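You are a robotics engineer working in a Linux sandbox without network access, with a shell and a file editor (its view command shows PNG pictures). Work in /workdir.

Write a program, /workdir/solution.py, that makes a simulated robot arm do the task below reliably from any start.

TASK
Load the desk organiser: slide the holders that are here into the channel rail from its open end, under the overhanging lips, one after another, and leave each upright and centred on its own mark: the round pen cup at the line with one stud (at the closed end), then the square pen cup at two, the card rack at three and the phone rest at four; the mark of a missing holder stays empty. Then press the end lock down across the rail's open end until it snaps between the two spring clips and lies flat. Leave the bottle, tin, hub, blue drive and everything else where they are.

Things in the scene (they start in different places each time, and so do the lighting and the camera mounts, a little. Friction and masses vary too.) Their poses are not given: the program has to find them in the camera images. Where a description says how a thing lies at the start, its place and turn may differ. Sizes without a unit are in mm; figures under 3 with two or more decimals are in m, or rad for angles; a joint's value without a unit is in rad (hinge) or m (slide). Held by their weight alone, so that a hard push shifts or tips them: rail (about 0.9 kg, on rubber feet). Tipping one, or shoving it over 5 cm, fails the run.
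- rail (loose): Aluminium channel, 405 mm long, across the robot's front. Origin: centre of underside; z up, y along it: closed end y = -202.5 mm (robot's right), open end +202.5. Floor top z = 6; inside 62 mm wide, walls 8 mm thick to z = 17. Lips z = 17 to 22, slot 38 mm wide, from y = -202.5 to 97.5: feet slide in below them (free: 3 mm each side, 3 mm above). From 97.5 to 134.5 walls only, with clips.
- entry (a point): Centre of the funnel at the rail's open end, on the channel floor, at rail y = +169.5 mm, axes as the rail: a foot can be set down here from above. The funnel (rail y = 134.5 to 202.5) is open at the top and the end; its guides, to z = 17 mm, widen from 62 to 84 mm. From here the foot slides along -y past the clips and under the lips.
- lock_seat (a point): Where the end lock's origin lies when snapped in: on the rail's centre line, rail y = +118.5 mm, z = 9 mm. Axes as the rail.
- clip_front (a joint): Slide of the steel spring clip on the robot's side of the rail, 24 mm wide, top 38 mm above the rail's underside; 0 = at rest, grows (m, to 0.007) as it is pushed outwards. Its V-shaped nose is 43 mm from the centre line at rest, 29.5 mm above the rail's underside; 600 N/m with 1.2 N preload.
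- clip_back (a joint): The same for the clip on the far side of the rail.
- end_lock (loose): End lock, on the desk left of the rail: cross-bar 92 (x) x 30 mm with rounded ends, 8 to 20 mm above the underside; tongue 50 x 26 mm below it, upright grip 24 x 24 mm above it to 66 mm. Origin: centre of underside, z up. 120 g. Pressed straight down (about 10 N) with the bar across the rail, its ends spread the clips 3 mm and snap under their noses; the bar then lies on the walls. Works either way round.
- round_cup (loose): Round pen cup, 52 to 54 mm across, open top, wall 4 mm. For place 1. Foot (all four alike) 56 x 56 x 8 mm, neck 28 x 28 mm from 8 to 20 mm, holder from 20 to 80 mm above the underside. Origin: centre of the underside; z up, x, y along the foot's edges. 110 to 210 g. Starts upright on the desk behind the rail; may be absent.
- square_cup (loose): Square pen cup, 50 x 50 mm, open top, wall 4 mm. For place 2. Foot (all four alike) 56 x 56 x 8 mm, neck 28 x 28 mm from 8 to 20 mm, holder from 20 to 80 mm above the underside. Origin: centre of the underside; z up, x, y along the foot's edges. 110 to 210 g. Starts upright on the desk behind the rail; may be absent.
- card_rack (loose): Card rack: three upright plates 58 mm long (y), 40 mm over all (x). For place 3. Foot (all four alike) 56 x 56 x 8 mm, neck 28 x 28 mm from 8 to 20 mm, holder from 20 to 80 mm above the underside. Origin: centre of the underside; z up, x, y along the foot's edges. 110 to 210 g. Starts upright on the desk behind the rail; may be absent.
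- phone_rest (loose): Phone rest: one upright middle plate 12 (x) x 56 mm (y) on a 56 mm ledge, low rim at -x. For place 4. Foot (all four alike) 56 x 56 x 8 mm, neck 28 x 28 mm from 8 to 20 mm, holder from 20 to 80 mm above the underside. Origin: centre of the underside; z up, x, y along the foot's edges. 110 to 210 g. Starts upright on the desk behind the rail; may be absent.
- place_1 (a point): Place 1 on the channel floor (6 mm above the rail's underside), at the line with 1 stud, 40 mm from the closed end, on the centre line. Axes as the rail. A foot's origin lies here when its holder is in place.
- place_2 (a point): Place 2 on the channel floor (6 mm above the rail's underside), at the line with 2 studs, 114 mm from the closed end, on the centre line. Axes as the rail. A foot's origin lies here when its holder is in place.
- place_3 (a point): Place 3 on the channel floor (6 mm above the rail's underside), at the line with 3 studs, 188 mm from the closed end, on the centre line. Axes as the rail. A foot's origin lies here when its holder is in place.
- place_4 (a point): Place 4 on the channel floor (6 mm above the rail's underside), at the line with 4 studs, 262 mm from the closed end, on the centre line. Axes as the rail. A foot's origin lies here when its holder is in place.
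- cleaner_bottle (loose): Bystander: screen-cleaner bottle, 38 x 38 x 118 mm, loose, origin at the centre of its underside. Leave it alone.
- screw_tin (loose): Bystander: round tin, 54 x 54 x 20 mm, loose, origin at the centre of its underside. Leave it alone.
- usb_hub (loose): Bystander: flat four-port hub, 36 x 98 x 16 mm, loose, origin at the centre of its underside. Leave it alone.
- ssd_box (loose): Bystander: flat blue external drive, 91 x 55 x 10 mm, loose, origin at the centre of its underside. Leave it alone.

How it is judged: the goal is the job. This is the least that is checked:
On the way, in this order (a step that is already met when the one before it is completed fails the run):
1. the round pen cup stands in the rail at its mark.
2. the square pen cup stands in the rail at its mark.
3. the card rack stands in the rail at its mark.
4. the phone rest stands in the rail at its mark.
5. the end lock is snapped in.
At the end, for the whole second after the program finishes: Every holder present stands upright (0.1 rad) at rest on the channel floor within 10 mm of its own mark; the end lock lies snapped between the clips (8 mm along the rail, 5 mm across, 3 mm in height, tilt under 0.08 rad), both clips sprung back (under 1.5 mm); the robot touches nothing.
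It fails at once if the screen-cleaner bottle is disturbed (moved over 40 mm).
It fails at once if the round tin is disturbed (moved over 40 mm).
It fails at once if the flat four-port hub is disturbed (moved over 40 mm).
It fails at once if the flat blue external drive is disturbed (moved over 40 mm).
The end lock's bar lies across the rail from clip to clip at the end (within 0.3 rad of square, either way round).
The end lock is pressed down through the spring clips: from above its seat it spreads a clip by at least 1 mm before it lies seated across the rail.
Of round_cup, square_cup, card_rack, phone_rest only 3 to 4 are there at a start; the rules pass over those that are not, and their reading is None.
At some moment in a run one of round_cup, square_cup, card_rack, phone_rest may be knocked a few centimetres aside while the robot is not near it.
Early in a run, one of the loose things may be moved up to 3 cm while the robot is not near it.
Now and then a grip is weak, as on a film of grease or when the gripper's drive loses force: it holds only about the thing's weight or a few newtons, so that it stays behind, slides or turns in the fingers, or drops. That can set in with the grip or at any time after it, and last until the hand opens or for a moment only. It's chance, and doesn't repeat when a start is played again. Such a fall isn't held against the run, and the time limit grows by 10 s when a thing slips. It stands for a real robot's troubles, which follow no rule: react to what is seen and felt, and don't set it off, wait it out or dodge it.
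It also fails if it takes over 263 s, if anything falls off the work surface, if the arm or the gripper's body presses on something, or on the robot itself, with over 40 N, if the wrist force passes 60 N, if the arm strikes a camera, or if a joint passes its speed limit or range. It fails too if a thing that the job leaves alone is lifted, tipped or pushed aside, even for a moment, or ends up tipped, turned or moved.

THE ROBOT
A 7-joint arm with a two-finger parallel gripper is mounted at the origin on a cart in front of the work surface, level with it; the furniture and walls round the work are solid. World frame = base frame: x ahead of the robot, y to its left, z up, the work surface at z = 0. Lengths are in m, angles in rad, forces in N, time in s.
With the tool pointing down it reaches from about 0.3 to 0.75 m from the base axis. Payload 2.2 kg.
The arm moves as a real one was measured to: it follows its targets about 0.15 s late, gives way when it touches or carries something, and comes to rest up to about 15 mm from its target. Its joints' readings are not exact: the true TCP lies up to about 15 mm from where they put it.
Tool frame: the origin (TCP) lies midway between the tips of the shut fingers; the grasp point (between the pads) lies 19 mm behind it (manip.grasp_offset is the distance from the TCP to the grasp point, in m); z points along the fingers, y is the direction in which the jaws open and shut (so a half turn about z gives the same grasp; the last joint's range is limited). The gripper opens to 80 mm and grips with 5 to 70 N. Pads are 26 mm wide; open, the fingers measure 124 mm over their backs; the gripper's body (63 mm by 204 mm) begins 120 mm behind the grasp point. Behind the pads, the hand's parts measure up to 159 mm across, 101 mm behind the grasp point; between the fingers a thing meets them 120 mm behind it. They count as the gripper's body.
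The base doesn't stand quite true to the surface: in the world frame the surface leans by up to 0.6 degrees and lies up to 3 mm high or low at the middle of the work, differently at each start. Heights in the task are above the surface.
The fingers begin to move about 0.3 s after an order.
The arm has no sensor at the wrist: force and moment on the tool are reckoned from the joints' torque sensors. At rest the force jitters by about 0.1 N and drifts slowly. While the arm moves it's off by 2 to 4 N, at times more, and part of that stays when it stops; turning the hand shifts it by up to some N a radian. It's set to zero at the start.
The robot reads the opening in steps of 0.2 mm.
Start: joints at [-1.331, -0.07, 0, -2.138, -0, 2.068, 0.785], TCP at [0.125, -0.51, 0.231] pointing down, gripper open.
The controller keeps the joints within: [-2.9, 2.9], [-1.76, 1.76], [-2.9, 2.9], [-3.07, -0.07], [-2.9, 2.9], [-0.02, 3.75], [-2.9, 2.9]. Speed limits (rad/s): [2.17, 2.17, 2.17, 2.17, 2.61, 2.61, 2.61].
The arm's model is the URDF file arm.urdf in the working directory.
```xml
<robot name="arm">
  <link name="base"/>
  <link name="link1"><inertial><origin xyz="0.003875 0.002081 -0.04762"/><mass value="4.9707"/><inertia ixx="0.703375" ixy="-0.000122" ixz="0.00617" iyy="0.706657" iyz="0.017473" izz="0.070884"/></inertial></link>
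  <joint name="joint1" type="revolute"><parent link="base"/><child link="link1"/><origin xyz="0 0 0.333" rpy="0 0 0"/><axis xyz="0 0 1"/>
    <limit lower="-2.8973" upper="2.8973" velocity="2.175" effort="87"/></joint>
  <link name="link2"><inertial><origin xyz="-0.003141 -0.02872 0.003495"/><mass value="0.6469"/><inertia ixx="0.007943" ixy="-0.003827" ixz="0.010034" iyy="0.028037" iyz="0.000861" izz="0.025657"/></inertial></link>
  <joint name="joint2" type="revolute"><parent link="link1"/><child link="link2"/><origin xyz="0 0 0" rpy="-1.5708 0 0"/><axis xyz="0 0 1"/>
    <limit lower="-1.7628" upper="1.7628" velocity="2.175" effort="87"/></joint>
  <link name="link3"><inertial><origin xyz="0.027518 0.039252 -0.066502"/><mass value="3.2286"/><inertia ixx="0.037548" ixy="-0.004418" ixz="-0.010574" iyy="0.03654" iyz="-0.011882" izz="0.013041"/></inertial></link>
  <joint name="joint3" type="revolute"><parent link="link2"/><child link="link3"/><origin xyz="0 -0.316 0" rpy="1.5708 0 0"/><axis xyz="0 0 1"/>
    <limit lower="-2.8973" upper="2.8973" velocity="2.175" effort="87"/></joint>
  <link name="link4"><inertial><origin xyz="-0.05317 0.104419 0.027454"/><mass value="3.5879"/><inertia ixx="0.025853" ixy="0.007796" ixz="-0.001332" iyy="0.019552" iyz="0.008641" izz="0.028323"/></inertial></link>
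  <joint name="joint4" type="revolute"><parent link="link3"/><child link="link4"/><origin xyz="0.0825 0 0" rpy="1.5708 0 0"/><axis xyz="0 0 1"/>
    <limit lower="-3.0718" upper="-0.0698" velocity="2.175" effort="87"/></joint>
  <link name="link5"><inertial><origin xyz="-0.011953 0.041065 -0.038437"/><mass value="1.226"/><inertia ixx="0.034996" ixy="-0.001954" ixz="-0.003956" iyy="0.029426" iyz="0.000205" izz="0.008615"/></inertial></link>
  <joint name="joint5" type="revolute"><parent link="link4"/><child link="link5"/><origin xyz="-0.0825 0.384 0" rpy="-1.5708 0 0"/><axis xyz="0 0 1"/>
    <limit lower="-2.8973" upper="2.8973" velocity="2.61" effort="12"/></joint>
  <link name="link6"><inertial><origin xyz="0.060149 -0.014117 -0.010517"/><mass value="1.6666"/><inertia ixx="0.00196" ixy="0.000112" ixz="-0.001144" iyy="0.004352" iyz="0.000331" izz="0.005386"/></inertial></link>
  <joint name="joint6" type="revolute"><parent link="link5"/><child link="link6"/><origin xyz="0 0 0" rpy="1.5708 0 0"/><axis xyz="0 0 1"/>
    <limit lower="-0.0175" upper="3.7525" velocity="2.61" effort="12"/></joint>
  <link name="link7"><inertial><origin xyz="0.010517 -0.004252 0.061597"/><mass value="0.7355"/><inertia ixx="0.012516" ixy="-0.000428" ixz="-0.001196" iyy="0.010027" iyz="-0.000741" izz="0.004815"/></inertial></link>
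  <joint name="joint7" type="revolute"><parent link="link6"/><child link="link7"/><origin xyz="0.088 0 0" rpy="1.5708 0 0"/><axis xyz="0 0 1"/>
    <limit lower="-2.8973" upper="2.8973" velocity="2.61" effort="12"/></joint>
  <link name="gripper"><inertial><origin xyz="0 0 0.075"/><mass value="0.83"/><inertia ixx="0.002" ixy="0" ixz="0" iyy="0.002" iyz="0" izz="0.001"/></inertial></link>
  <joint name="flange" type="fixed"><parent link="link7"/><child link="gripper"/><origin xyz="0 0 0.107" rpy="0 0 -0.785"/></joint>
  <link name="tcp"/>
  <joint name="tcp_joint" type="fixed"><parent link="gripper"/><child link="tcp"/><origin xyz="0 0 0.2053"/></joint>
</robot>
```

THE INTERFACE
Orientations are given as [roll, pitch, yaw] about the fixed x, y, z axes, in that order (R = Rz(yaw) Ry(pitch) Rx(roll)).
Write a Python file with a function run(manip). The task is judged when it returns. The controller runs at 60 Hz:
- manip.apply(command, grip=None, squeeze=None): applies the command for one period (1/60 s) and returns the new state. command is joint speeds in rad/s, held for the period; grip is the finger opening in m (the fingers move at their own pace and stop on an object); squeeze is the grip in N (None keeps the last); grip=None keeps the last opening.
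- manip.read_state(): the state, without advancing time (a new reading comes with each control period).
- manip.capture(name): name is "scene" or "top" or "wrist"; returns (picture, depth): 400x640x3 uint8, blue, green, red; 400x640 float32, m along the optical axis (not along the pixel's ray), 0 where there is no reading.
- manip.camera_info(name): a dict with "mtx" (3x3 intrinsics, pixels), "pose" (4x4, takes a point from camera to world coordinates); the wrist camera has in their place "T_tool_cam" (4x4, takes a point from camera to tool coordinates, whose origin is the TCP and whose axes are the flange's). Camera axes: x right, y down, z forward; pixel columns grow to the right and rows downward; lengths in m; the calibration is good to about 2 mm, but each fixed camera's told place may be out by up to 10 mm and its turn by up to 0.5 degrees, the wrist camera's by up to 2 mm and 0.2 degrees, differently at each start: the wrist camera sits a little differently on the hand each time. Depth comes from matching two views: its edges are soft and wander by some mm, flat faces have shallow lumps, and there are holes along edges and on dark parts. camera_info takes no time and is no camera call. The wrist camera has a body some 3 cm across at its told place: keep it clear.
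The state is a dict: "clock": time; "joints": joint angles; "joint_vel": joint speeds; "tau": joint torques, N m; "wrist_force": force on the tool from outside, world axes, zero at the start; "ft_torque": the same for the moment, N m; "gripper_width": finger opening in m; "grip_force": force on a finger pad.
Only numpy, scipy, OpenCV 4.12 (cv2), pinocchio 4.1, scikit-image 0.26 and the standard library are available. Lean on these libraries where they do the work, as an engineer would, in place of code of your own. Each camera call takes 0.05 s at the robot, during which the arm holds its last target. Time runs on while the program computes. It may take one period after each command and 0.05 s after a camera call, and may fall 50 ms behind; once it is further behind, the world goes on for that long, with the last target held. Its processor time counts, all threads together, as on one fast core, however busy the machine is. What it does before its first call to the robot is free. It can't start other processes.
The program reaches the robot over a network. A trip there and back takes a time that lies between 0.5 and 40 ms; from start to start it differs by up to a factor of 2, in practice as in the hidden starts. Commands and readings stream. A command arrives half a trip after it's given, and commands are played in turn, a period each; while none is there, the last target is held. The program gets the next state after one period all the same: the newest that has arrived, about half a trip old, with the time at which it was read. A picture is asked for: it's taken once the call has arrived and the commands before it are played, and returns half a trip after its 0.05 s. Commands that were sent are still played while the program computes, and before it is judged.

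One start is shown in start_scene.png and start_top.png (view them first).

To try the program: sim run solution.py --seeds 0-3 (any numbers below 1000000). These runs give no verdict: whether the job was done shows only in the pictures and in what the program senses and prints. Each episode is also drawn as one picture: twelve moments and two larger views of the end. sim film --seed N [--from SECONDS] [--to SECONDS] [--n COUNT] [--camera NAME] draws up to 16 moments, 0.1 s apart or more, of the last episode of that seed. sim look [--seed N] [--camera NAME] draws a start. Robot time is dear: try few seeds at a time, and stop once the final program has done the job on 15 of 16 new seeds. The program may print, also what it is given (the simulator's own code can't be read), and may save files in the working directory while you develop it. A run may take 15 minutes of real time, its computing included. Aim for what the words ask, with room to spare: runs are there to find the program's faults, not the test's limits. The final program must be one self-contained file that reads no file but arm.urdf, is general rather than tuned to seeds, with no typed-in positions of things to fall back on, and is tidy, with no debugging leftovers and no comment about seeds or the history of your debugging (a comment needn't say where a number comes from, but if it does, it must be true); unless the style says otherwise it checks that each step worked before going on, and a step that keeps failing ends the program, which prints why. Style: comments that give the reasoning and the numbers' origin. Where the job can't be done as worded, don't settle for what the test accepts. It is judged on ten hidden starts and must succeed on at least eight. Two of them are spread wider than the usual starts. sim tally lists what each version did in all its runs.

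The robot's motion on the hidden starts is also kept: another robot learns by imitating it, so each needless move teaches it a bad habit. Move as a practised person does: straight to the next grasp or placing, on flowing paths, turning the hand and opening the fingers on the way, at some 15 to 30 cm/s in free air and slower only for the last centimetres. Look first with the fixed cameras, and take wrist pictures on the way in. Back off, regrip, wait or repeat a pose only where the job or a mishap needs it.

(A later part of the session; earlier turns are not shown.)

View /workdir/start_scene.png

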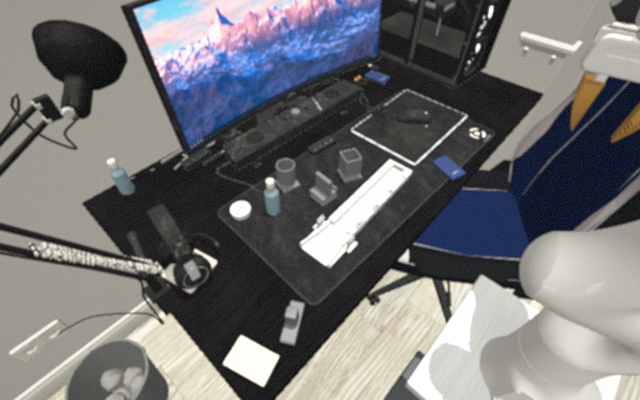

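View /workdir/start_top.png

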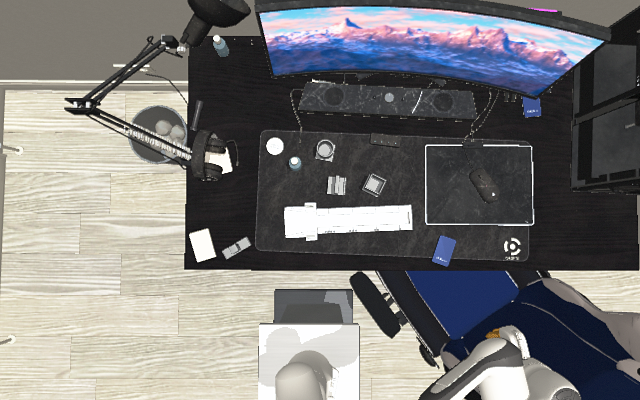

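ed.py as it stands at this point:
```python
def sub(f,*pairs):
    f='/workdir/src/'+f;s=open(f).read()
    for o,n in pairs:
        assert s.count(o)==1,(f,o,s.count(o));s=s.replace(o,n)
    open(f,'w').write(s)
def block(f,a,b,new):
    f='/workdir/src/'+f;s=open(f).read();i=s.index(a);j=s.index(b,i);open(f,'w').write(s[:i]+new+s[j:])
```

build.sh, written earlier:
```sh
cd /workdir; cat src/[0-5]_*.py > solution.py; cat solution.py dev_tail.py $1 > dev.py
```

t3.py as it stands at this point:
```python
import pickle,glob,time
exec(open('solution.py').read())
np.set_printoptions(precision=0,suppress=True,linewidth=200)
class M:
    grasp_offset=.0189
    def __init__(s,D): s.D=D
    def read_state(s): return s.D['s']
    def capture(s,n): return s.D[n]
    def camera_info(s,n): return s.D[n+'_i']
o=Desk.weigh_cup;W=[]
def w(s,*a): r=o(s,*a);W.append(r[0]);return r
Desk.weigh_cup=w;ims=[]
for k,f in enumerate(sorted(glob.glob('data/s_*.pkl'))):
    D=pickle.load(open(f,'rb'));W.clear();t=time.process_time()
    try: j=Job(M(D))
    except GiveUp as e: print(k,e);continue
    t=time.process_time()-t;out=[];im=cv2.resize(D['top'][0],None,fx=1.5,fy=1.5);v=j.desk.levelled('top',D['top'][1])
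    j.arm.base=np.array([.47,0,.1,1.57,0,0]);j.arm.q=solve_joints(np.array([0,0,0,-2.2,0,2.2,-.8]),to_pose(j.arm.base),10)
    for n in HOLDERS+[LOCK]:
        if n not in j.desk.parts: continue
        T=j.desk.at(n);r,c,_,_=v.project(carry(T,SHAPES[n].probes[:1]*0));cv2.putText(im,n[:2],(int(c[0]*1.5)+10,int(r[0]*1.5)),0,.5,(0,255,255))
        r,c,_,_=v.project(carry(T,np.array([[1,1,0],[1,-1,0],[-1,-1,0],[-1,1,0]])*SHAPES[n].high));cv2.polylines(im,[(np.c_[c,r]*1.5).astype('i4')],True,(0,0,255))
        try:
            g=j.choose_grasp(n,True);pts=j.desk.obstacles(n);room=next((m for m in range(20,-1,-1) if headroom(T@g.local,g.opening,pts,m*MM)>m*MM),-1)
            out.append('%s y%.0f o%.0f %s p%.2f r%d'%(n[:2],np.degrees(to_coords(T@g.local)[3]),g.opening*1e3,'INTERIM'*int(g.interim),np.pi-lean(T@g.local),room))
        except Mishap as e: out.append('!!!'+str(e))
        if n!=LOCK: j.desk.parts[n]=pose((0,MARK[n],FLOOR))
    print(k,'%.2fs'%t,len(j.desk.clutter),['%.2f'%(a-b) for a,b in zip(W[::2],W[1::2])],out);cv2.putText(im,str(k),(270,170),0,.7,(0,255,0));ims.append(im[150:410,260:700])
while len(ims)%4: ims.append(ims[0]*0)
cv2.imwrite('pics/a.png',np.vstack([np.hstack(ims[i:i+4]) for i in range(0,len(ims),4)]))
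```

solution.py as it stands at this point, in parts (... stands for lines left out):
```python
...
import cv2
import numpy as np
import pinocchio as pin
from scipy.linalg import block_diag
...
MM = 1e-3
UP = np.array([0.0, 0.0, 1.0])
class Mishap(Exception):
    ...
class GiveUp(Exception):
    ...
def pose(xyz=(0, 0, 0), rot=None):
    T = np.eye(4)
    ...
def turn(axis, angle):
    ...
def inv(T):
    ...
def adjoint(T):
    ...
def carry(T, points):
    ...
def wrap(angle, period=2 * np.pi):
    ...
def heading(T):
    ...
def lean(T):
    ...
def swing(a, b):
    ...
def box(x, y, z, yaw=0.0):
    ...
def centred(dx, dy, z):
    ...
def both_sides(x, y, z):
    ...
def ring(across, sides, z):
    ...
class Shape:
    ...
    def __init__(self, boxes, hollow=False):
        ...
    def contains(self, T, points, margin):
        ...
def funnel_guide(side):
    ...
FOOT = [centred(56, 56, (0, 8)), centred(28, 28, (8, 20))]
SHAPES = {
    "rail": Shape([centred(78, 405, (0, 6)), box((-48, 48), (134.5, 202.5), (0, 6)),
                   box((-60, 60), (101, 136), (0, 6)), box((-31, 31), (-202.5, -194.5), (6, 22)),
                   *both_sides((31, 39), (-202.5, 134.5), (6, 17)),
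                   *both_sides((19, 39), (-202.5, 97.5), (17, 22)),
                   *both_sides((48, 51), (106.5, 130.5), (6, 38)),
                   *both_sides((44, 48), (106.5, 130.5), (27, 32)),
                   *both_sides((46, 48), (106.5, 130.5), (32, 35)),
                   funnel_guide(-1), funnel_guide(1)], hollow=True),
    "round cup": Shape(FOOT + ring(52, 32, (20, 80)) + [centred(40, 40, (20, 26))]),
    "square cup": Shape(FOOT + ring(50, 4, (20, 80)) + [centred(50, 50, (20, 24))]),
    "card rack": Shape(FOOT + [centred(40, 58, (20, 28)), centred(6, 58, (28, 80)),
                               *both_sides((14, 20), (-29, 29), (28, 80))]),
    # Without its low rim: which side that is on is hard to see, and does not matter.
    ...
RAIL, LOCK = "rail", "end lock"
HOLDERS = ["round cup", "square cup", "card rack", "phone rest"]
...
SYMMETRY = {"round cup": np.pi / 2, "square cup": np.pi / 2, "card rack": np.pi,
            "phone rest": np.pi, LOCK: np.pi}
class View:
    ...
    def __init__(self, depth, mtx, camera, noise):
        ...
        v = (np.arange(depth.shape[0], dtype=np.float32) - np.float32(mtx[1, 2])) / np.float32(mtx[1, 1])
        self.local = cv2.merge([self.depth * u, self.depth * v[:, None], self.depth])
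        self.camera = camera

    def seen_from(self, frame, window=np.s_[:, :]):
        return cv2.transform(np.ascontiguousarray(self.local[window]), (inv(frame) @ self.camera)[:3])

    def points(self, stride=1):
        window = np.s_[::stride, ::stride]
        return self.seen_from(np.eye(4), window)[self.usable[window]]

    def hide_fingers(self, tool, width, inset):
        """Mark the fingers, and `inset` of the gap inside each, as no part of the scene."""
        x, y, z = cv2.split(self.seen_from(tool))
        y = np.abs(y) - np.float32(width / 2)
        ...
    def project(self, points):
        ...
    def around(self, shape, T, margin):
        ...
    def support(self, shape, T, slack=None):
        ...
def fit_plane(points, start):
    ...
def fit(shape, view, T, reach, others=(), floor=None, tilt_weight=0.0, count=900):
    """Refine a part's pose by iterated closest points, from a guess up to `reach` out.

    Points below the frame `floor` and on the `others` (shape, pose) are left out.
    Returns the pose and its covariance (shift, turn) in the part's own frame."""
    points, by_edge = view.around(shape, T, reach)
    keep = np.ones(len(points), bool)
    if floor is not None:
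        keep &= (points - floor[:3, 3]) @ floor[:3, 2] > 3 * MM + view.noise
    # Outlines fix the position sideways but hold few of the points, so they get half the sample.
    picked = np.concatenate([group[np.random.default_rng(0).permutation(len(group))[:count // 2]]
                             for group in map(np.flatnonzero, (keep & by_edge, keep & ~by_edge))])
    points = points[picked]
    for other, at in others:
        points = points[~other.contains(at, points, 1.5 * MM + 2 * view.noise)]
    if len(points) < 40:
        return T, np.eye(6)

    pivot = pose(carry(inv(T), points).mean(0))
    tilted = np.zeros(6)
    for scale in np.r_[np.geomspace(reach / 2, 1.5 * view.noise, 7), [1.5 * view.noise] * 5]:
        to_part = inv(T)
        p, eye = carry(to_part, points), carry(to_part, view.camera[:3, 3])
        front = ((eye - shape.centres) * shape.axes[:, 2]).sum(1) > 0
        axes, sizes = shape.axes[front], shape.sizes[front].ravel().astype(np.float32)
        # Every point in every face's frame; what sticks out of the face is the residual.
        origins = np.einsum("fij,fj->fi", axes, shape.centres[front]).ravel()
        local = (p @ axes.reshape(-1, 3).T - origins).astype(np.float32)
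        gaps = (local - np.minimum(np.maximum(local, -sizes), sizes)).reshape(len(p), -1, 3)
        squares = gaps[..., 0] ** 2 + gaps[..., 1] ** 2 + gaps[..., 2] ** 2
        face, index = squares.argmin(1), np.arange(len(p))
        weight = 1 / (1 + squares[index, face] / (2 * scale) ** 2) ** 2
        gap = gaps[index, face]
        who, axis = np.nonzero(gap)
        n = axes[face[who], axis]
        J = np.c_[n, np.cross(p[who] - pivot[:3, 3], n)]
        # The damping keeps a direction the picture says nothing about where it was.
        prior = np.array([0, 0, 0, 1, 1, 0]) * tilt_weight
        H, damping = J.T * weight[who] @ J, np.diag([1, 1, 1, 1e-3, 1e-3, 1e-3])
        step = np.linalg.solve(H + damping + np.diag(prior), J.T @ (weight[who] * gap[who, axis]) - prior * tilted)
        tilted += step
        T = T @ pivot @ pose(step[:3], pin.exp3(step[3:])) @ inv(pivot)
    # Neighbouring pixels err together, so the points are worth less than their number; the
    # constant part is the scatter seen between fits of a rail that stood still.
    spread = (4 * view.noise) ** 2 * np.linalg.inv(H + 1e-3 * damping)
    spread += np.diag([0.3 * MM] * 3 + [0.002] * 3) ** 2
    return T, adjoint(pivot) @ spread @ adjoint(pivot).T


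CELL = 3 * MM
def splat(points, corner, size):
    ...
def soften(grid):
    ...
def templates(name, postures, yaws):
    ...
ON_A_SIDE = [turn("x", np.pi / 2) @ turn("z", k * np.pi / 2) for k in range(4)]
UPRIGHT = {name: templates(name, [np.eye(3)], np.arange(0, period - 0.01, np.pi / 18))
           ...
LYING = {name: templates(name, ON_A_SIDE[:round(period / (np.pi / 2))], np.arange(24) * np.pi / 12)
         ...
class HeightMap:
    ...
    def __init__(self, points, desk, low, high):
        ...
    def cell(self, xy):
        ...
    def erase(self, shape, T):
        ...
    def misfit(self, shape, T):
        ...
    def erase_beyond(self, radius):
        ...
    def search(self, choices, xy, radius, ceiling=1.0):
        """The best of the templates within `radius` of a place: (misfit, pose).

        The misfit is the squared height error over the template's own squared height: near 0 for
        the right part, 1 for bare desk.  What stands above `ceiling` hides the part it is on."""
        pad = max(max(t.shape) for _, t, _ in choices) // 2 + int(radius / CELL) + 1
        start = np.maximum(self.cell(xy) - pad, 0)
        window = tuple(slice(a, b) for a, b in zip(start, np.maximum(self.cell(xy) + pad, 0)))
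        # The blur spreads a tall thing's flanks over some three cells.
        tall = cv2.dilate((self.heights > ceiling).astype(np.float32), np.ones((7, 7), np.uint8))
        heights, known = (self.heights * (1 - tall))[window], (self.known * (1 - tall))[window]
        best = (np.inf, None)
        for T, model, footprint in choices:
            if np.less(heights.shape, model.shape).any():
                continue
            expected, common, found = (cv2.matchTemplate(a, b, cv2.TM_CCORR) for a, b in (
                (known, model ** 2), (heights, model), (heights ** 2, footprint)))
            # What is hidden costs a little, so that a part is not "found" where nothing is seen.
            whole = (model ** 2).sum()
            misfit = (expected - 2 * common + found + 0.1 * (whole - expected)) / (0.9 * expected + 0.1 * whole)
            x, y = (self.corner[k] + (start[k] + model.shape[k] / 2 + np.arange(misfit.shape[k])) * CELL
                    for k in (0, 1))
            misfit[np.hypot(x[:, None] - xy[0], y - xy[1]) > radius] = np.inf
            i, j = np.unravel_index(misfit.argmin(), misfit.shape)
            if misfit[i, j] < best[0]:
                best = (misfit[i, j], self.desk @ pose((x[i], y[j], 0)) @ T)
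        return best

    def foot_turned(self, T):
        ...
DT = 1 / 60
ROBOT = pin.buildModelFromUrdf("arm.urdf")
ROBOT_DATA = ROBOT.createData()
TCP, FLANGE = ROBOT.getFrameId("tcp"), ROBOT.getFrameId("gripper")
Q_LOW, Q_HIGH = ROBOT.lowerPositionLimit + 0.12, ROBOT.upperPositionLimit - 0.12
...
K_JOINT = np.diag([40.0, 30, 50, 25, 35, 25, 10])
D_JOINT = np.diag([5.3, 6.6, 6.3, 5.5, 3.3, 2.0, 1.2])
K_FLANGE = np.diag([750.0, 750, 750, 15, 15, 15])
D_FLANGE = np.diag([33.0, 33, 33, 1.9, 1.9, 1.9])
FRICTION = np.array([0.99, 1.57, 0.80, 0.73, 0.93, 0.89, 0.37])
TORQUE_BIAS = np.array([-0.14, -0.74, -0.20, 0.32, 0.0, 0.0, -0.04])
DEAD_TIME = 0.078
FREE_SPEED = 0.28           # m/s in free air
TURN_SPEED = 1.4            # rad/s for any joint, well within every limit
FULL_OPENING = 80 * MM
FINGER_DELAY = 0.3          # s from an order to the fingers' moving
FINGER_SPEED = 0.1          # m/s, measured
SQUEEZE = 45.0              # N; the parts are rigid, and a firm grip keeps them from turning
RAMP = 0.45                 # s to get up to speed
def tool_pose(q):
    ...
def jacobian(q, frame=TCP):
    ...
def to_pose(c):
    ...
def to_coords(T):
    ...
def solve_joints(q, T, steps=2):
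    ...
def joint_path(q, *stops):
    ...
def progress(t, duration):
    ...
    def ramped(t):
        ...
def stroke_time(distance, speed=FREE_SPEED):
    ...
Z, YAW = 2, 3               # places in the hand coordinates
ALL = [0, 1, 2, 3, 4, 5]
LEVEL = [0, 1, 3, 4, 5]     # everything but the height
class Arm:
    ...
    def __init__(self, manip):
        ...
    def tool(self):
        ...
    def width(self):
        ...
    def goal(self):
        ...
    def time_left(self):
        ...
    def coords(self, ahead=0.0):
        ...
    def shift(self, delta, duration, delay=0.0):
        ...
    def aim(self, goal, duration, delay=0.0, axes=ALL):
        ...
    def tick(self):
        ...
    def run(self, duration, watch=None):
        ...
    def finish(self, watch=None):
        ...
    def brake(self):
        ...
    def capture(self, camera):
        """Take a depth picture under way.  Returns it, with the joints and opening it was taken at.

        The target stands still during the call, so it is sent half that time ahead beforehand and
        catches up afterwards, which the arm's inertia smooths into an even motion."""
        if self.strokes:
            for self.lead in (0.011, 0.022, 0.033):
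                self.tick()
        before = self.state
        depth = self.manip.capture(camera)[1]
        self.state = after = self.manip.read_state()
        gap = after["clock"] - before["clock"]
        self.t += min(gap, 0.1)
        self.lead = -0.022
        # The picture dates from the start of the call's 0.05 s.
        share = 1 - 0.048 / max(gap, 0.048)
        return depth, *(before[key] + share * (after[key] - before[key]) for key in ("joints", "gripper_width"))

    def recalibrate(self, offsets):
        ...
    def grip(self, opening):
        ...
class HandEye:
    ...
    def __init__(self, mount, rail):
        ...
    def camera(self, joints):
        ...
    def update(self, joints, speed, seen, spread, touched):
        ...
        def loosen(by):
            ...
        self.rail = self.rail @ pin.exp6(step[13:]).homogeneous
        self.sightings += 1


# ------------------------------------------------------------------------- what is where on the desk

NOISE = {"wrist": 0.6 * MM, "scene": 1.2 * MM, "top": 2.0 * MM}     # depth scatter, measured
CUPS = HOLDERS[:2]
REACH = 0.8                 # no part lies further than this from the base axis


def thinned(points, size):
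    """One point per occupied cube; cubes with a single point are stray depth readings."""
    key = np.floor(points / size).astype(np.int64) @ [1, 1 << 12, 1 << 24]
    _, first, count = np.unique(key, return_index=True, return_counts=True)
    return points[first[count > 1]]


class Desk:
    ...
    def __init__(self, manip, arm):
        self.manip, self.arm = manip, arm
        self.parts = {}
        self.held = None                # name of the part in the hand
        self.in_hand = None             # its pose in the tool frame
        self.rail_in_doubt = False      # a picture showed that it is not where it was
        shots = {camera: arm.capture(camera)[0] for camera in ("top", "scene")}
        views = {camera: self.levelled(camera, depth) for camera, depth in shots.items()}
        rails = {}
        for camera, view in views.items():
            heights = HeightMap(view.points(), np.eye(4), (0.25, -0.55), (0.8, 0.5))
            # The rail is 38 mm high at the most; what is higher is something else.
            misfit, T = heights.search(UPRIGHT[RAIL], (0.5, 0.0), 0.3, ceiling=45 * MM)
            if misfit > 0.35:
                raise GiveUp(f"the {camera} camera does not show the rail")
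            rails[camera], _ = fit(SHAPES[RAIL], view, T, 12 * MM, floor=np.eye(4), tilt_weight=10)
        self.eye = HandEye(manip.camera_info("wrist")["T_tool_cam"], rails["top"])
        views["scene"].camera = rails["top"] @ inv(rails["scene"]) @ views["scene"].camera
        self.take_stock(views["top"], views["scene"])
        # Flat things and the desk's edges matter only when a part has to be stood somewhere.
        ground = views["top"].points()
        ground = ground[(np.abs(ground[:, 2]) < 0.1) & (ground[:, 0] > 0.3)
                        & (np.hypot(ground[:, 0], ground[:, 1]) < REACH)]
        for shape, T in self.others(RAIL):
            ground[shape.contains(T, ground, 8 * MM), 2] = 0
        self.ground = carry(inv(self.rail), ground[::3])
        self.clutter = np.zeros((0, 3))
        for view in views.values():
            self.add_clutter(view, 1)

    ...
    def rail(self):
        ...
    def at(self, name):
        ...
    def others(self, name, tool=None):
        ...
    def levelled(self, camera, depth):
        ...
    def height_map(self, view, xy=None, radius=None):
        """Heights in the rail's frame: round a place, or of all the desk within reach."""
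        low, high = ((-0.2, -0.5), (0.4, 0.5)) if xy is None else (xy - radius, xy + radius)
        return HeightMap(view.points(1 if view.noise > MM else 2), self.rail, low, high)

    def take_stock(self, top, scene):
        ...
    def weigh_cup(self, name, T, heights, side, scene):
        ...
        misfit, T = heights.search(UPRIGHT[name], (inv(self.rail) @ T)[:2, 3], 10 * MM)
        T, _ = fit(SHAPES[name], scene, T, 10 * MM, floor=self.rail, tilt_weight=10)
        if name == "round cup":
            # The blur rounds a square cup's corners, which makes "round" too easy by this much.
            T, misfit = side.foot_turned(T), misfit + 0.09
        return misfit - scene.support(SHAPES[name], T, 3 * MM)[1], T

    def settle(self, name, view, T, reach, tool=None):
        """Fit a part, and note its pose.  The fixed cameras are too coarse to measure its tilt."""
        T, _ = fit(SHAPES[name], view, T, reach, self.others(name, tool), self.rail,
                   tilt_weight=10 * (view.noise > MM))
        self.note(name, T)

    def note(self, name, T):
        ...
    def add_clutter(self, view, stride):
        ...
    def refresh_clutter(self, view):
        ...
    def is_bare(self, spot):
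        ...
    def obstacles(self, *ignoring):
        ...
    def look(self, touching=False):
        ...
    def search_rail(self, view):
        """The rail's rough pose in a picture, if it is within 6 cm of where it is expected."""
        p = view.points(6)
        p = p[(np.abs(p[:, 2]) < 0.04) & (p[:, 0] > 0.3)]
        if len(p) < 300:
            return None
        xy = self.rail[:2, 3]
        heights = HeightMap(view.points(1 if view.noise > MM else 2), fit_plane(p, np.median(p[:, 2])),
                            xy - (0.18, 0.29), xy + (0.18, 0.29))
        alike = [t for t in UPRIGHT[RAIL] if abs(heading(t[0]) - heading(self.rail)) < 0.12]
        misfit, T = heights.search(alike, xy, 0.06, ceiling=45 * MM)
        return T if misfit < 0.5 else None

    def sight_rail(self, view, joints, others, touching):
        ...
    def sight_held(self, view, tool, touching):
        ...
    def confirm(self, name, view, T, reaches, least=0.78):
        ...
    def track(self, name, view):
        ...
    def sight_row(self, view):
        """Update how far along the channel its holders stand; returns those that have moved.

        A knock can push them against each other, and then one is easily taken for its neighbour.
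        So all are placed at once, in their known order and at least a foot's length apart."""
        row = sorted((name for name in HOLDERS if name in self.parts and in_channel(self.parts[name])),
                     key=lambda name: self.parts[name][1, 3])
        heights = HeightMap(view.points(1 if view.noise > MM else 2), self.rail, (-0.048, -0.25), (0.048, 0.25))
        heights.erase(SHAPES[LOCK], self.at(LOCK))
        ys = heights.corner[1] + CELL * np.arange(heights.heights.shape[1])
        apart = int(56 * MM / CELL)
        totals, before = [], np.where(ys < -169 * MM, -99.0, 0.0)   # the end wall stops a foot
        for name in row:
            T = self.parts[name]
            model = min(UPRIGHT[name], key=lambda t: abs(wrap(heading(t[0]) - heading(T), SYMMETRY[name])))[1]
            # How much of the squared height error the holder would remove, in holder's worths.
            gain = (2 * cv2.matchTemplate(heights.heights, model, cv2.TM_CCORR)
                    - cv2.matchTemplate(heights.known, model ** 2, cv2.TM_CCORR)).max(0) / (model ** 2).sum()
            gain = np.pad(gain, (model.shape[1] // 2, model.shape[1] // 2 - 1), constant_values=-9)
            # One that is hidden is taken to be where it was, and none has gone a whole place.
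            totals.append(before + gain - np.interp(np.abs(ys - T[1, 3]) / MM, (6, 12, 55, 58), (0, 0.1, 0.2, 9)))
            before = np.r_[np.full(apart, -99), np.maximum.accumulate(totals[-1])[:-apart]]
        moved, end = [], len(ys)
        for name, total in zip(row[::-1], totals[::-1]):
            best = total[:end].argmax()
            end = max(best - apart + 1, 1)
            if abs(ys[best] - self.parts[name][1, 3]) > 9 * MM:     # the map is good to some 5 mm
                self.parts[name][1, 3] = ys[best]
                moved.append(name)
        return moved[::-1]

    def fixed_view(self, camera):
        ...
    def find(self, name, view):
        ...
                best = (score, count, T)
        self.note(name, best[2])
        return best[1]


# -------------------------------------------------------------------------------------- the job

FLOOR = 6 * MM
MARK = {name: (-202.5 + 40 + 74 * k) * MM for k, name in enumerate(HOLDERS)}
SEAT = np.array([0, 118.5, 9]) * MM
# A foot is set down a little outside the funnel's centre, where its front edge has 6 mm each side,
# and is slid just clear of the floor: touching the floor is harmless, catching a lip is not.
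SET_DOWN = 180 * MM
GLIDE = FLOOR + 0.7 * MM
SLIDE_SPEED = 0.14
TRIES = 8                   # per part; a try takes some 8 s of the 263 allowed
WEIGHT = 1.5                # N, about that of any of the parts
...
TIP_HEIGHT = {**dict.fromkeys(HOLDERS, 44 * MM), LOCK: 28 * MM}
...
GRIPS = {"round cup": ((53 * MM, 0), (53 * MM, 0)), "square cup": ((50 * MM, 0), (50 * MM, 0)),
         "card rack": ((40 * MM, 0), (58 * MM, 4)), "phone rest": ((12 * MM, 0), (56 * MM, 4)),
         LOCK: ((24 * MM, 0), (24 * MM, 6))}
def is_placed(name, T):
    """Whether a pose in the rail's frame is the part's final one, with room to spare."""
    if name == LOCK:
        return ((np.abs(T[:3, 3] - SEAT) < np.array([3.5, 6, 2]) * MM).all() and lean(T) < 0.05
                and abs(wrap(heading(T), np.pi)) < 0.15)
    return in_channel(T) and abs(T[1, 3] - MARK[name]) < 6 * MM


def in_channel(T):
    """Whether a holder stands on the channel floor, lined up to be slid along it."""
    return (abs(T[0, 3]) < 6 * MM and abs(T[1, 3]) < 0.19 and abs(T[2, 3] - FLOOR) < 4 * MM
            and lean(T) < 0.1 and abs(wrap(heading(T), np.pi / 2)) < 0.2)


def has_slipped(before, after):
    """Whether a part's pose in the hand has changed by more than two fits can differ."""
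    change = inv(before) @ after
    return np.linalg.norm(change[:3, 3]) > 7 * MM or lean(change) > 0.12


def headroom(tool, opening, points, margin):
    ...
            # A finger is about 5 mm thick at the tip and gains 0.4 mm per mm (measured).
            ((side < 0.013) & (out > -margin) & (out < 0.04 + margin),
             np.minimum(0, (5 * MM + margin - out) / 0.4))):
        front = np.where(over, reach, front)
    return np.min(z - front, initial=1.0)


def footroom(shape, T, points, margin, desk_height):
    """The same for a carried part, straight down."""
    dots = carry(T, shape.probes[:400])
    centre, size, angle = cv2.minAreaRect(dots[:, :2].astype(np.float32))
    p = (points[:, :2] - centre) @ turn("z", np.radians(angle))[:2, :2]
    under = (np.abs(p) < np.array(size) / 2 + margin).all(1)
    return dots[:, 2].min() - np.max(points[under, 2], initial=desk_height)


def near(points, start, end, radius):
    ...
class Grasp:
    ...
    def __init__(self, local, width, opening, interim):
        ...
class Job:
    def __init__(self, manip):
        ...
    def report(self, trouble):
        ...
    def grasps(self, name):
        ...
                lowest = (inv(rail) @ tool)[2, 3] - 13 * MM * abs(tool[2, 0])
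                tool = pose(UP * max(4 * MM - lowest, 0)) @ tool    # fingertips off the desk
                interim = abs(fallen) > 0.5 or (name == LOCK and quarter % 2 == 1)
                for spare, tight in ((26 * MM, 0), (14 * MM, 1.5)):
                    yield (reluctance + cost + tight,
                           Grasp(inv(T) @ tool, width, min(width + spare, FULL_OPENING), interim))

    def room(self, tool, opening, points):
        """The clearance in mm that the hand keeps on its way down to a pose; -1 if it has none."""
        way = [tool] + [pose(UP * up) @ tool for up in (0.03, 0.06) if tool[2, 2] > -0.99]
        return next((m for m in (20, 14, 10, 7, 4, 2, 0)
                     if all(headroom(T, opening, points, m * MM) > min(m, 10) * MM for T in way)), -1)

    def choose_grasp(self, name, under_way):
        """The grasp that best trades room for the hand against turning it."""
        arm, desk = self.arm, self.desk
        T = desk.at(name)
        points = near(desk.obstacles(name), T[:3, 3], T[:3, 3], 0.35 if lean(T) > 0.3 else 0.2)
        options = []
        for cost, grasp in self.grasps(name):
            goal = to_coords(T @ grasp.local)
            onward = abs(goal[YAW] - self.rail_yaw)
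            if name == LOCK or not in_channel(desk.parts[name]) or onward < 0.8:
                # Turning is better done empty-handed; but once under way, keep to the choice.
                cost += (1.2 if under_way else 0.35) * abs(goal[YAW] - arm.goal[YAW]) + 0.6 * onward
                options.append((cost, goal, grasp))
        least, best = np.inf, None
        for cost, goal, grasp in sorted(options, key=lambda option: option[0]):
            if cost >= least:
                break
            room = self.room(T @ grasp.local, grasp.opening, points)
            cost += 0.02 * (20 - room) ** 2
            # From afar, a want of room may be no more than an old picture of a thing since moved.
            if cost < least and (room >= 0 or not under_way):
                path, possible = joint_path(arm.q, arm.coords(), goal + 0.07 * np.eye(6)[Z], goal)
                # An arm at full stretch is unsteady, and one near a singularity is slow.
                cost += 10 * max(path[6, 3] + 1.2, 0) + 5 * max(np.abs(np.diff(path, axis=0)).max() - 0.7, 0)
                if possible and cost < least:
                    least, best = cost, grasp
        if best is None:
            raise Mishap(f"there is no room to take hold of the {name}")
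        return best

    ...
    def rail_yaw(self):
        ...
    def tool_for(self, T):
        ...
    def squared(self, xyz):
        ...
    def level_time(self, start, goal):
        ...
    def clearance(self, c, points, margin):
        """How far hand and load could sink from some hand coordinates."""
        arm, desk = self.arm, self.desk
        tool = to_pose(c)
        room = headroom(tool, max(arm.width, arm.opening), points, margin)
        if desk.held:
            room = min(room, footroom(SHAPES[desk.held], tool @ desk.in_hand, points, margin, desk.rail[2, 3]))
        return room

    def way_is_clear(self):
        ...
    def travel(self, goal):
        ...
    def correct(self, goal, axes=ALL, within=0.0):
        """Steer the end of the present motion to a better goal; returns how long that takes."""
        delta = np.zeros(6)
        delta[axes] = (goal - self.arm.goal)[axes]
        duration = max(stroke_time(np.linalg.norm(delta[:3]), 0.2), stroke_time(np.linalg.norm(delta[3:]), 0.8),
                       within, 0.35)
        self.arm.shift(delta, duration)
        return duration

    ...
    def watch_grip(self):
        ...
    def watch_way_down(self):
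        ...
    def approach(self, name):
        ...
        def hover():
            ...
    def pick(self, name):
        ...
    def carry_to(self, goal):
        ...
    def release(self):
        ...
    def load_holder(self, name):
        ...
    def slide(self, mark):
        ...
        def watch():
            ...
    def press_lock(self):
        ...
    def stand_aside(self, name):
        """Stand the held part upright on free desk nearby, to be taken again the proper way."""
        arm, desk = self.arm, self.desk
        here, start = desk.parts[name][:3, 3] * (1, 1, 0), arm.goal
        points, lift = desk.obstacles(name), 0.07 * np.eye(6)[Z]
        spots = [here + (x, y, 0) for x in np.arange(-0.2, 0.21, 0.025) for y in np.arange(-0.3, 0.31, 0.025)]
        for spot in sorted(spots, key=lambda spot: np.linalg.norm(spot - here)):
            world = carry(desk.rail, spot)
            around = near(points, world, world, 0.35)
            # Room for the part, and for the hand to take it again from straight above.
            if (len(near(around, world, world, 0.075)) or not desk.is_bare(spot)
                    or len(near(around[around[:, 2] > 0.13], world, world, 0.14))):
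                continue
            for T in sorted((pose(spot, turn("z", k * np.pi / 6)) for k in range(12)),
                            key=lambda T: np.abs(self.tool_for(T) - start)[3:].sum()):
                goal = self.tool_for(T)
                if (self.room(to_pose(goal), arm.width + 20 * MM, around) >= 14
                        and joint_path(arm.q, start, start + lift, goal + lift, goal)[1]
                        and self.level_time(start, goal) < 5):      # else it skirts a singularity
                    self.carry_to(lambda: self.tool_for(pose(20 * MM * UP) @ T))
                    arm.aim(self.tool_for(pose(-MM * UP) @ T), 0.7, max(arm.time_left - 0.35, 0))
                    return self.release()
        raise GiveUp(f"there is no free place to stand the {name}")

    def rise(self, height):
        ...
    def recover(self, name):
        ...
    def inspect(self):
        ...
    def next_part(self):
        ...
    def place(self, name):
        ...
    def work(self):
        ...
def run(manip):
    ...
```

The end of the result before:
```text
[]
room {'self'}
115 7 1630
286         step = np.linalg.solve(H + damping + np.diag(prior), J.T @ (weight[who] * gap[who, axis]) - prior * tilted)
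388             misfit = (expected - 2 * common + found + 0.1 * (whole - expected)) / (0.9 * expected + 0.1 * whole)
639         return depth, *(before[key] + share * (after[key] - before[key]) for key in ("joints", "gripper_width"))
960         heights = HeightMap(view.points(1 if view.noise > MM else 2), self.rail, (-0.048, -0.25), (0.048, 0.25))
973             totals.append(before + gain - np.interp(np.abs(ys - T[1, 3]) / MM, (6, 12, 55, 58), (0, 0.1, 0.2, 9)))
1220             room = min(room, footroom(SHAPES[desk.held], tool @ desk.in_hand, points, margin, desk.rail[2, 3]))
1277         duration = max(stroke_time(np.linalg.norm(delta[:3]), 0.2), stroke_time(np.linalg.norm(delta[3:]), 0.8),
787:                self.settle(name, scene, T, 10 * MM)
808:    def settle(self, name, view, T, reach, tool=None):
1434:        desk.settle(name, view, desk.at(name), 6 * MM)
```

```bash
cd /workdir && python3 - <<'E'
from ed import *
import re
sub('2_vision.py',
("""        step = np.linalg.solve(H + damping + np.diag(prior), J.T @ (weight[who] * gap[who, axis]) - prior * tilted)
""","""        pull = J.T @ (weight[who] * gap[who, axis]) - prior * tilted
        step = np.linalg.solve(H + damping + np.diag(prior), pull)
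"""),
("""            whole = (model ** 2).sum()
            misfit = (expected - 2 * common + found + 0.1 * (whole - expected)) / (0.9 * expected + 0.1 * whole)
""","""            hidden = 0.1 * ((model ** 2).sum() - expected)
            misfit = (expected - 2 * common + found + hidden) / (expected + hidden)
"""),
("""    def points(self, stride=1):
        window = np.s_[::stride, ::stride]
""","""    def points(self, stride=None):
        \"\"\"By default as many as a height map needs: from the close wrist camera, every other.\"\"\"
        stride = stride or (1 if self.noise > MM else 2)
        window = np.s_[::stride, ::stride]
"""))
sub('3_arm.py',("""        return depth, *(before[key] + share * (after[key] - before[key]) for key in ("joints", "gripper_width"))
""","""        joints, width = (before[key] + share * (after[key] - before[key])
                         for key in ("joints", "gripper_width"))
        return depth, joints, width
"""))
s=open('src/4_desk.py').read().replace("view.points(1 if view.noise > MM else 2)","view.points()");open('src/4_desk.py','w').write(s)
IC='''def in_channel(T):
    """Whether a holder stands on the channel floor, lined up to be slid along it."""
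    return (abs(T[0, 3]) < 6 * MM and abs(T[1, 3]) < 0.19 and abs(T[2, 3] - FLOOR) < 4 * MM
            and lean(T) < 0.1 and abs(wrap(heading(T), np.pi / 2)) < 0.2)


'''
sub('4_desk.py',("def settle(self, name, view, T, reach, tool=None):","def settle(self, name, view, T, reach):"),
("""reach, self.others(name, tool), self.rail,
                   tilt_weight""","""reach, self.others(name), self.rail,
                   tilt_weight"""),
("""            totals.append(before + gain - np.interp(np.abs(ys - T[1, 3]) / MM, (6, 12, 55, 58), (0, 0.1, 0.2, 9)))
""","""            doubt = np.interp(np.abs(ys - T[1, 3]) / MM, (6, 12, 55, 58), (0, 0.1, 0.2, 9))
            totals.append(before + gain - doubt)
"""),
("def thinned(",IC+"def thinned("),
("CUPS = HOLDERS[:2]\n","CUPS = HOLDERS[:2]\nFLOOR = 6 * MM              # the channel's, above the rail's underside\n"),
("""        heights = HeightMap(view.points(), fit_plane(p, np.median(p[:, 2])),
                            xy - (0.18, 0.29), xy + (0.18, 0.29))""","""        desk = fit_plane(p, np.median(p[:, 2]))
        heights = HeightMap(view.points(), desk, xy - (0.18, 0.29), xy + (0.18, 0.29))"""))
ROOM='''    def room(self, tool, opening, points):
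        """The clearance in mm that the hand keeps on its way down to a pose; -1 if it has none."""
        way = [tool] + [pose(UP * up) @ tool for up in (0.03, 0.06) if tool[2, 2] > -0.99]
        return next((m for m in (20, 14, 10, 7, 4, 2, 0)
                     if all(headroom(T, opening, points, m * MM) > min(m, 10) * MM for T in way)), -1)

'''
F=re.sub(r'(?m)^    ','',ROOM).replace("def room(self, ","def elbow_room(").replace("elbow_room","side_room")+"\n"
sub('5_job.py',(IC,''),("FLOOR = 6 * MM\n",""),(ROOM,''),("def footroom(",F+"def footroom("),
('''"""The same for a carried part, straight down."""''','''"""How far a carried part can sink before it comes within `margin`, sideways, of the points."""'''),
("""            room = min(room, footroom(SHAPES[desk.held], tool @ desk.in_hand, points, margin, desk.rail[2, 3]))
""","""            T = tool @ desk.in_hand
            room = min(room, footroom(SHAPES[desk.held], T, points, margin, desk.rail[2, 3]))
"""),
("""        duration = max(stroke_time(np.linalg.norm(delta[:3]), 0.2), stroke_time(np.linalg.norm(delta[3:]), 0.8),
                       within, 0.35)""","""        duration = max(stroke_time(np.linalg.norm(delta[:3]), 0.2),
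                       stroke_time(np.linalg.norm(delta[3:]), 0.8), within, 0.35)"""))
s=open('src/5_job.py').read().replace("self.room(","side_room(");open('src/5_job.py','w').write(s)
E
sh build.sh; grep -n "points()" solution.py; grep -n -A6 "def side_room" solution.py; awk 'length>110' solution.py; python3 t3.py | cut -c1-120 | head -4; sim run dev.py --seeds 41-44
```

```text
737:            heights = HeightMap(view.points(), np.eye(4), (0.25, -0.55), (0.8, 0.5))
747:        ground = views["top"].points()
784:        return HeightMap(view.points(), self.rail, low, high)
885:        heights = HeightMap(view.points(), desk, xy - (0.18, 0.29), xy + (0.18, 0.29))
972:        heights = HeightMap(view.points(), self.rail, (-0.048, -0.25), (0.048, 0.25))
1093:def side_room(tool, opening, points):
1094-    """The clearance in mm that the hand keeps on its way down to a pose; -1 if it has none."""
1095-    way = [tool] + [pose(UP * up) @ tool for up in (0.03, 0.06) if tool[2, 2] > -0.99]
1096-    return next((m for m in (20, 14, 10, 7, 4, 2, 0)
1097-                 if all(headroom(T, opening, points, m * MM) > min(m, 10) * MM for T in way)), -1)
1098-
1099-
0 1.52s 3124 ['0.33', '-0.34'] ['ro y119 o79  p0.00 r20', 'sq y119 o76  p0.00 r20', 'ca y129 o66  p0.00 r20', 'ph y25 o3
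1 1.53s 2910 ['0.26', '-0.20'] ['ro y34 o79  p0.00 r20', 'sq y80 o76  p0.00 r14', 'ca y87 o66  p0.00 r11', 'ph y84 o38  
2 1.50s 3325 ['-0.46'] ['ro y78 o79  p0.00 r20', 'ca y139 o66  p0.00 r20', 'ph y133 o38  p0.00 r20', 'en y19 o50  p0.25 
3 1.47s 3063 ['-0.41'] ['ro y125 o79  p0.00 r20', 'ca y105 o66  p0.00 r20', 'ph y10 o38  p0.00 r20', 'en y45 o50  p0.25 
seed 41: ran (41.91 s, 1.01 s of it while the program computed)
  peaks (forces smoothed over 0.04 s; joint_speed as a share of its limit): {'wrist_N': 12.86, 'joint_speed': 0.62}
  printed:
    done: the holders stand on their marks and the end lock is in
    final {'card': array([  -0.4,   -0.6,    6.1,    0.2,    0.2, -179.4]), 'phon': array([-0. , -0.2,  6.1, -0.3, -0.2, -0.4]), 'end ': array([-0. , -0.4,  9. , -1. ,  0.1,  0. ]), 'roun': array([-0.5, -1. ,  6.3,  0.6, -0.2, 90. ]), 'squa': array([ 0.5, -0.2,  6.2, -0.2, -0.5, 90.1])}
    offs [ 1.6 14.6  4.1 -4.4 15.6  8.1 11. ] tag 901684979
seed 42: ran (52.27 s, 1.3 s of it while the program computed)
  peaks (forces smoothed over 0.04 s; joint_speed as a share of its limit): {'wrist_N': 11.89, 'joint_speed': 0.54}
  printed:
    29.2 s: the phone rest slid in the fingers as it was lifted
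    38.5 s: the square cup is not where it was thought to be
    done: the holders stand on their marks and the end lock is in
    final {'end ': array([ 0.3, -0.5,  9.2,  0.1, -0.1, -0.2]), 'phon': array([ 0.3, -1.7,  6.3,  0. ,  0.1, -2.1]), 'card': array([   1.3,   -0.9,    6.3,   -0.2,    0.5, -179.6]), 'squa': array([-0.2,  0.9,  6.2, -0.1,  0.3,  0.2]), 'roun': array([-0.1,  0.3,  6.3,  0.5, -0.8, 90. ])}
    offs [ 0.7 16.6  1.6 -6.  12.6 10.4 15.1] tag 922704973
seed 43: ran (42.43 s, 0.96 s of it while the program computed)
  peaks (forces smoothed over 0.04 s; joint_speed as a share of its limit): {'wrist_N': 10.62, 'joint_speed': 0.58}
  printed:
    done: the holders stand on their marks and the end lock is in
    final {'end ': array([ 0.7,  0.6,  8.7,  0.2, -0. ,  0.3]), 'phon': array([-0.5, -0.7,  5.8, -0.4,  0.3, -0.9]), 'card': array([  2.7,  -4.4,   6. ,   0.1,   0.3, 180. ]), 'squa': array([-1.5, -1.1,  6. , -0.2,  0.3,  0.7]), 'roun': array([-0.6, -0.7,  6.3,  0.5,  0.1,  0. ])}
    offs [ 0.3 14.8  4.7 -3.8 14.6  9.1 10.1] tag 926039870
seed 44: ran (34.68 s, 0.92 s of it while the program computed)
  peaks (forces smoothed over 0.04 s; joint_speed as a share of its limit): {'wrist_N': 11.93, 'joint_speed': 0.61}
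  printed:
    done: the holders stand on their marks and the end lock is in
    final {'phon': array([   0.4,   -1.4,    6.2,    0.2,   -0.1, -179.4]), 'end ': array([ 0.3, -0.6,  9.1, -0.9, -0.1,  0.8]), 'roun': array([ 0.2, -0.1,  6.1,  0.6, -0.3, 90. ]), 'squa': array([ 0.4, -1.2,  6.1, -0.2,  0.3, 90.6])}
    offs [-0.7 15.1  3.5 -5.1 15.  10.4 11.4] tag 910863088
seed 41 drawn, picture: /workdir/pics/film_94_41.png
seed 42 drawn, picture: /workdir/pics/film_94_42.png
seed 43 drawn, picture: /workdir/pics/film_94_43.png
seed 44 drawn, picture: /workdir/pics/film_94_44.png
4 run
```

```bash
cd /workdir && grep "RELEASED\|track card\| row" data/r_926039870.txt | cut -c1-200; grep -A22 "38.*row" data/r_922704973.txt | cut -c1-170; grep -h " row" data/r_{901684979,910863088}.txt
```

View /workdir/pics/film_94_43.png

```text
10.38 RELEASED roun:598/0.92 {'round cup': array([   0.1, -162.8,    6.2,    0.3,   -0.4,    0. ])}
18.17 RELEASED squa:593/0.94 {'square cup': array([ -0.2, -88.5,   6.1,   0. ,   0. ,   0.1]), 'round cup': array([   0.1, -162.8,    6.2,    0.3,   -0.4,    0. ])}
19.34   track card rack True [147.6 163.   -0.3  -0.4   0.3 139.7] card:135/0.90 16ms
19.84   track card rack True [147.6 164.8  -0.1  -0.1   0.3 139.6] card:183/0.99 15ms
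25.08 RELEASED card:291/0.96 {'card rack': array([  -0. ,  -14.8,    6.1,   -0.1,    0.3, -179.6]), 'square cup': array([ -0.2, -88.5,   6.1,   0. ,   0. ,   0.1]), 'round cup': array([   0.1, -162.8,
31.92 RELEASED phon:364/0.95 {'phone rest': array([-0.2, 59.2,  6.2, -0.2, -0.1,  0.9]), 'card rack': array([  -0. ,  -14.8,    6.1,   -0.1,    0.3, -179.6]), 'square cup': array([ -0.2, -88.5,   6.1,
33.98   row [] {'ph': 59, 'ca': -15, 'sq': -88, 'ro': -163}  12ms
39.17 RELEASED  {'end lock': array([  0.2, 119.2,   9.3,  -0.1,   0.2,  -0.2]), 'phone rest': array([-0.2, 59.2,  6.2, -0.2, -0.1,  0.9]), 'card rack': array([  -0. ,  -14.8,    6.1,   -0.1,    0.3, -
40.74   track card rack True [  2.7 -18.9   6.    0.1   0.3 180. ] card:300/0.99 8ms
38.51   row ['square cup'] {'ph': 59, 'ca': -15, 'sq': -103, 'ro': -162}  16ms
38.51 PICKED end lock w 50.0
38.51   grasp square cup yaw 92 open 76 interim 0 lean 0.01 0ms
38.51   travel [(-1.13, np.float64(1.19), [-63.0, 198.0, 0.0]), (np.float64(-0.65), np.float64(0.72), [0.0, 0.0, -10.0]), (-0.63, np.float64(0.7), [-1.0, -1.0, 0.0]), (-0
39.53  look#42 rail [434.  -32.5   1.1   0.3   0.2   2.1] rail:469/0.99 18ms
39.55   track square cup True [   3.6 -105.3    6.1   -0.3   -0.5    0.5] squa:244/0.96 8ms
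39.57   grasp square cup yaw 93 open 76 interim 0 lean 0.00 4ms
40.05  look#43 rail [433.9 -32.5   1.    0.3   0.2   2.2] rail:156/0.99 18ms
40.07   track square cup True [   3.6 -106.7    5.9    0.2   -0.2    0.5] squa:534/0.95 8ms
40.08   grasp square cup yaw 93 open 76 interim 0 lean 0.01 0ms
41.45 PICKED square cup w 47.9
41.73  look#44 rail [433.9 -32.5   1.    0.3   0.2   2.2] part [   2.4 -101.1    5.8    0.2    0.1    0. ] hand [  2.5  -0.2  44.1 179.9  -0.1  90.5] rail:79/1.00 squa:58
42.46  look#45 rail [433.9 -32.5   1.    0.3   0.2   2.2] rail:80/0.96 17ms
42.46 RELEASED squa:584/0.96 {'phone rest': array([ 0.2, 58.6,  5.8,  0. ,  0.1, -0.3]), 'card rack': array([   1. ,  -14.7,    5.8,   -0.2,    0.4, -179.8]), 'square cup
42.46   grasp end lock yaw 94 open 50 interim 0 lean 0.00 2ms
42.46   travel [(0.0, np.float64(0.57), [0.0, 0.0, 51.0]), (0.4, np.float64(1.72), [-71.0, 349.0, 0.0]), (np.float64(1.24), np.float64(0.88), [0.0, 0.0, -12.0])] 1ms
43.85  look#46 rail [434.  -32.4   1.1   0.3   0.2   2.2] rail:446/0.98 18ms
43.87   track end lock True [-56.9 257.1  -3.2  -2.    0.2   2.1] end :381/0.86 15ms
43.88   grasp end lock yaw 94 open 50 interim 0 lean 0.03 4ms
44.35  look#47 rail [433.6 -31.9   0.8   0.3   0.2   2.2] rail:246/0.99 24ms
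44.37   track end lock True [-57.1 259.6  -3.2  -0.3   0.    2.3] end :497/0.94 15ms
44.38   grasp end lock yaw 95 open 50 interim 0 lean 0.00 4ms
44.56   row [] {'ph': 59, 'ca': -15, 'sq': -87, 'ro': -162}  16ms
33.76   row [] {'ca': -15, 'ph': 59, 'ro': -163, 'sq': -89}  12ms
26.85   row [] {'ph': 59, 'ro': -162, 'sq': -88}  14ms
```

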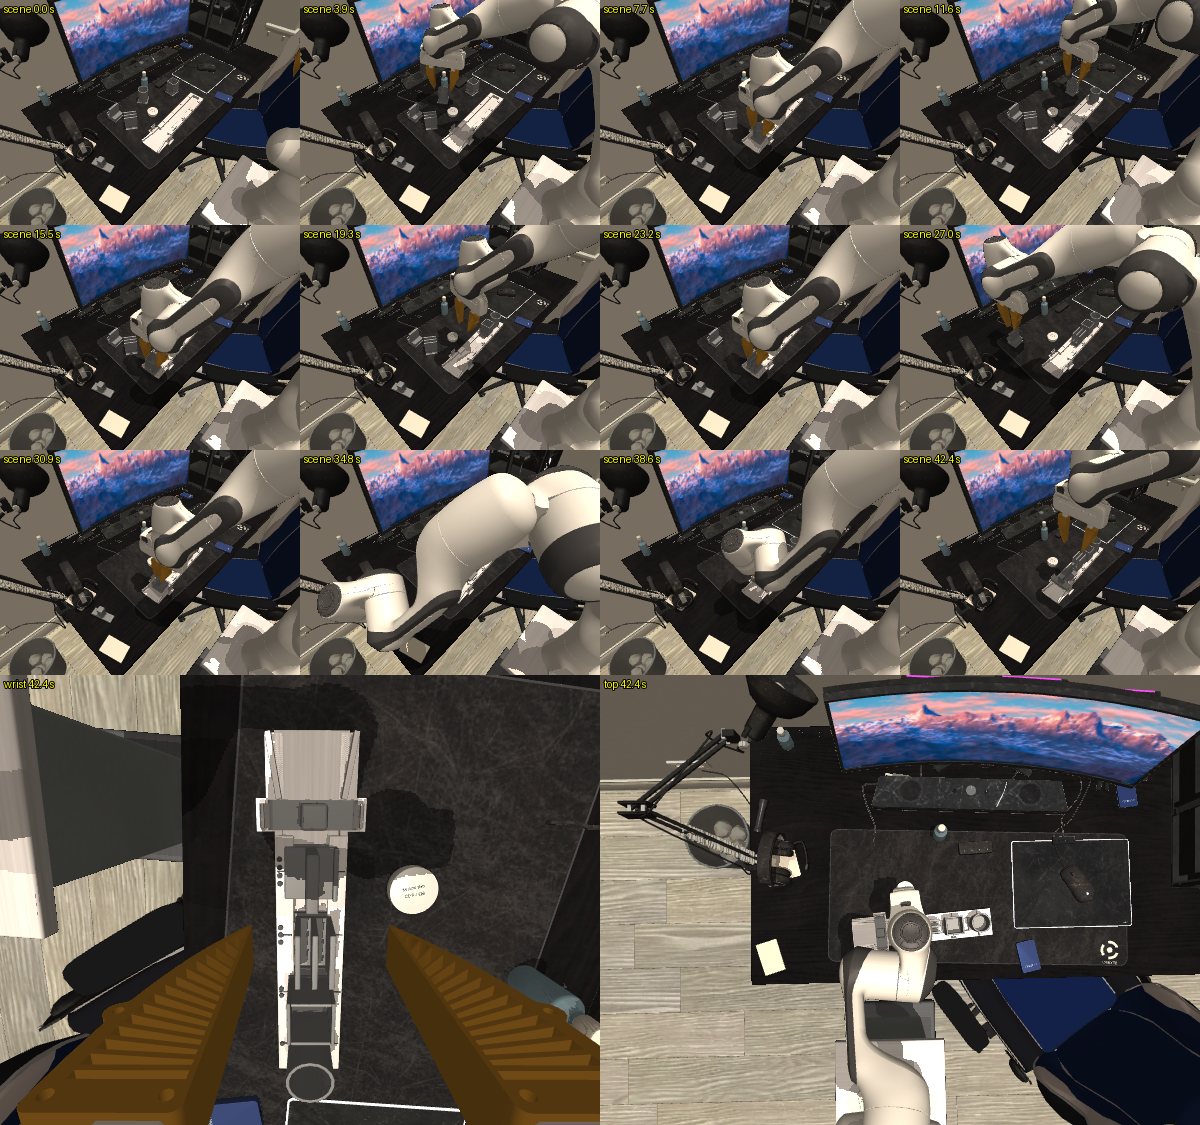

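```bash
cd /workdir && cat > t14.py <<'E'
exec(open('t3.py').read().split("o=Desk.weigh_cup")[0])
np.set_printoptions(precision=0)
A={}
ms=[];_s=HeightMap.search
def s2(h,c,*a,**k):
    r=_s(h,c,*a,**k)
    if c is UPRIGHT[RAIL]: ms.append(r[0])
    return r
HeightMap.search=s2
for f in sorted(glob.glob('data/s_*.pkl')):
    d=Job(M(pickle.load(open(f,'rb')))).desk
    A.setdefault('rail',[]).append([*d.rail[:2,3]*1e3,np.degrees(heading(d.rail))])
    for n,T in d.parts.items(): A.setdefault(n,[]).append([*T[:2,3]*1e3,*d.at(n)[:2,3]*1e3,np.hypot(*d.at(n)[:2,3])*1e3])
for n,a in A.items(): print(n,np.min(a,0),np.max(a,0))
print('rail misfit top',max(ms[::2]),'scene',max(ms[1::2]))
E
python3 t14.py
```

```text
rail [ 426. -133.   -7.] [509.  33.   6.]
end lock [-111.  233.  363.  197.  415.] [146. 442. 614. 360. 675.]
phone rest [  57. -319.  538. -308.  571.] [252. 220. 700.  97. 715.]
card rack [  78. -280.  531. -313.  550.] [254. 202. 718. 124. 721.]
square cup [ 100. -246.  545. -323.  567.] [257. 238. 708. 121. 724.]
round cup [  99. -208.  539. -285.  546.] [236. 249. 702. 120. 703.]
rail misfit top 0.099162705 scene 0.099635676
```

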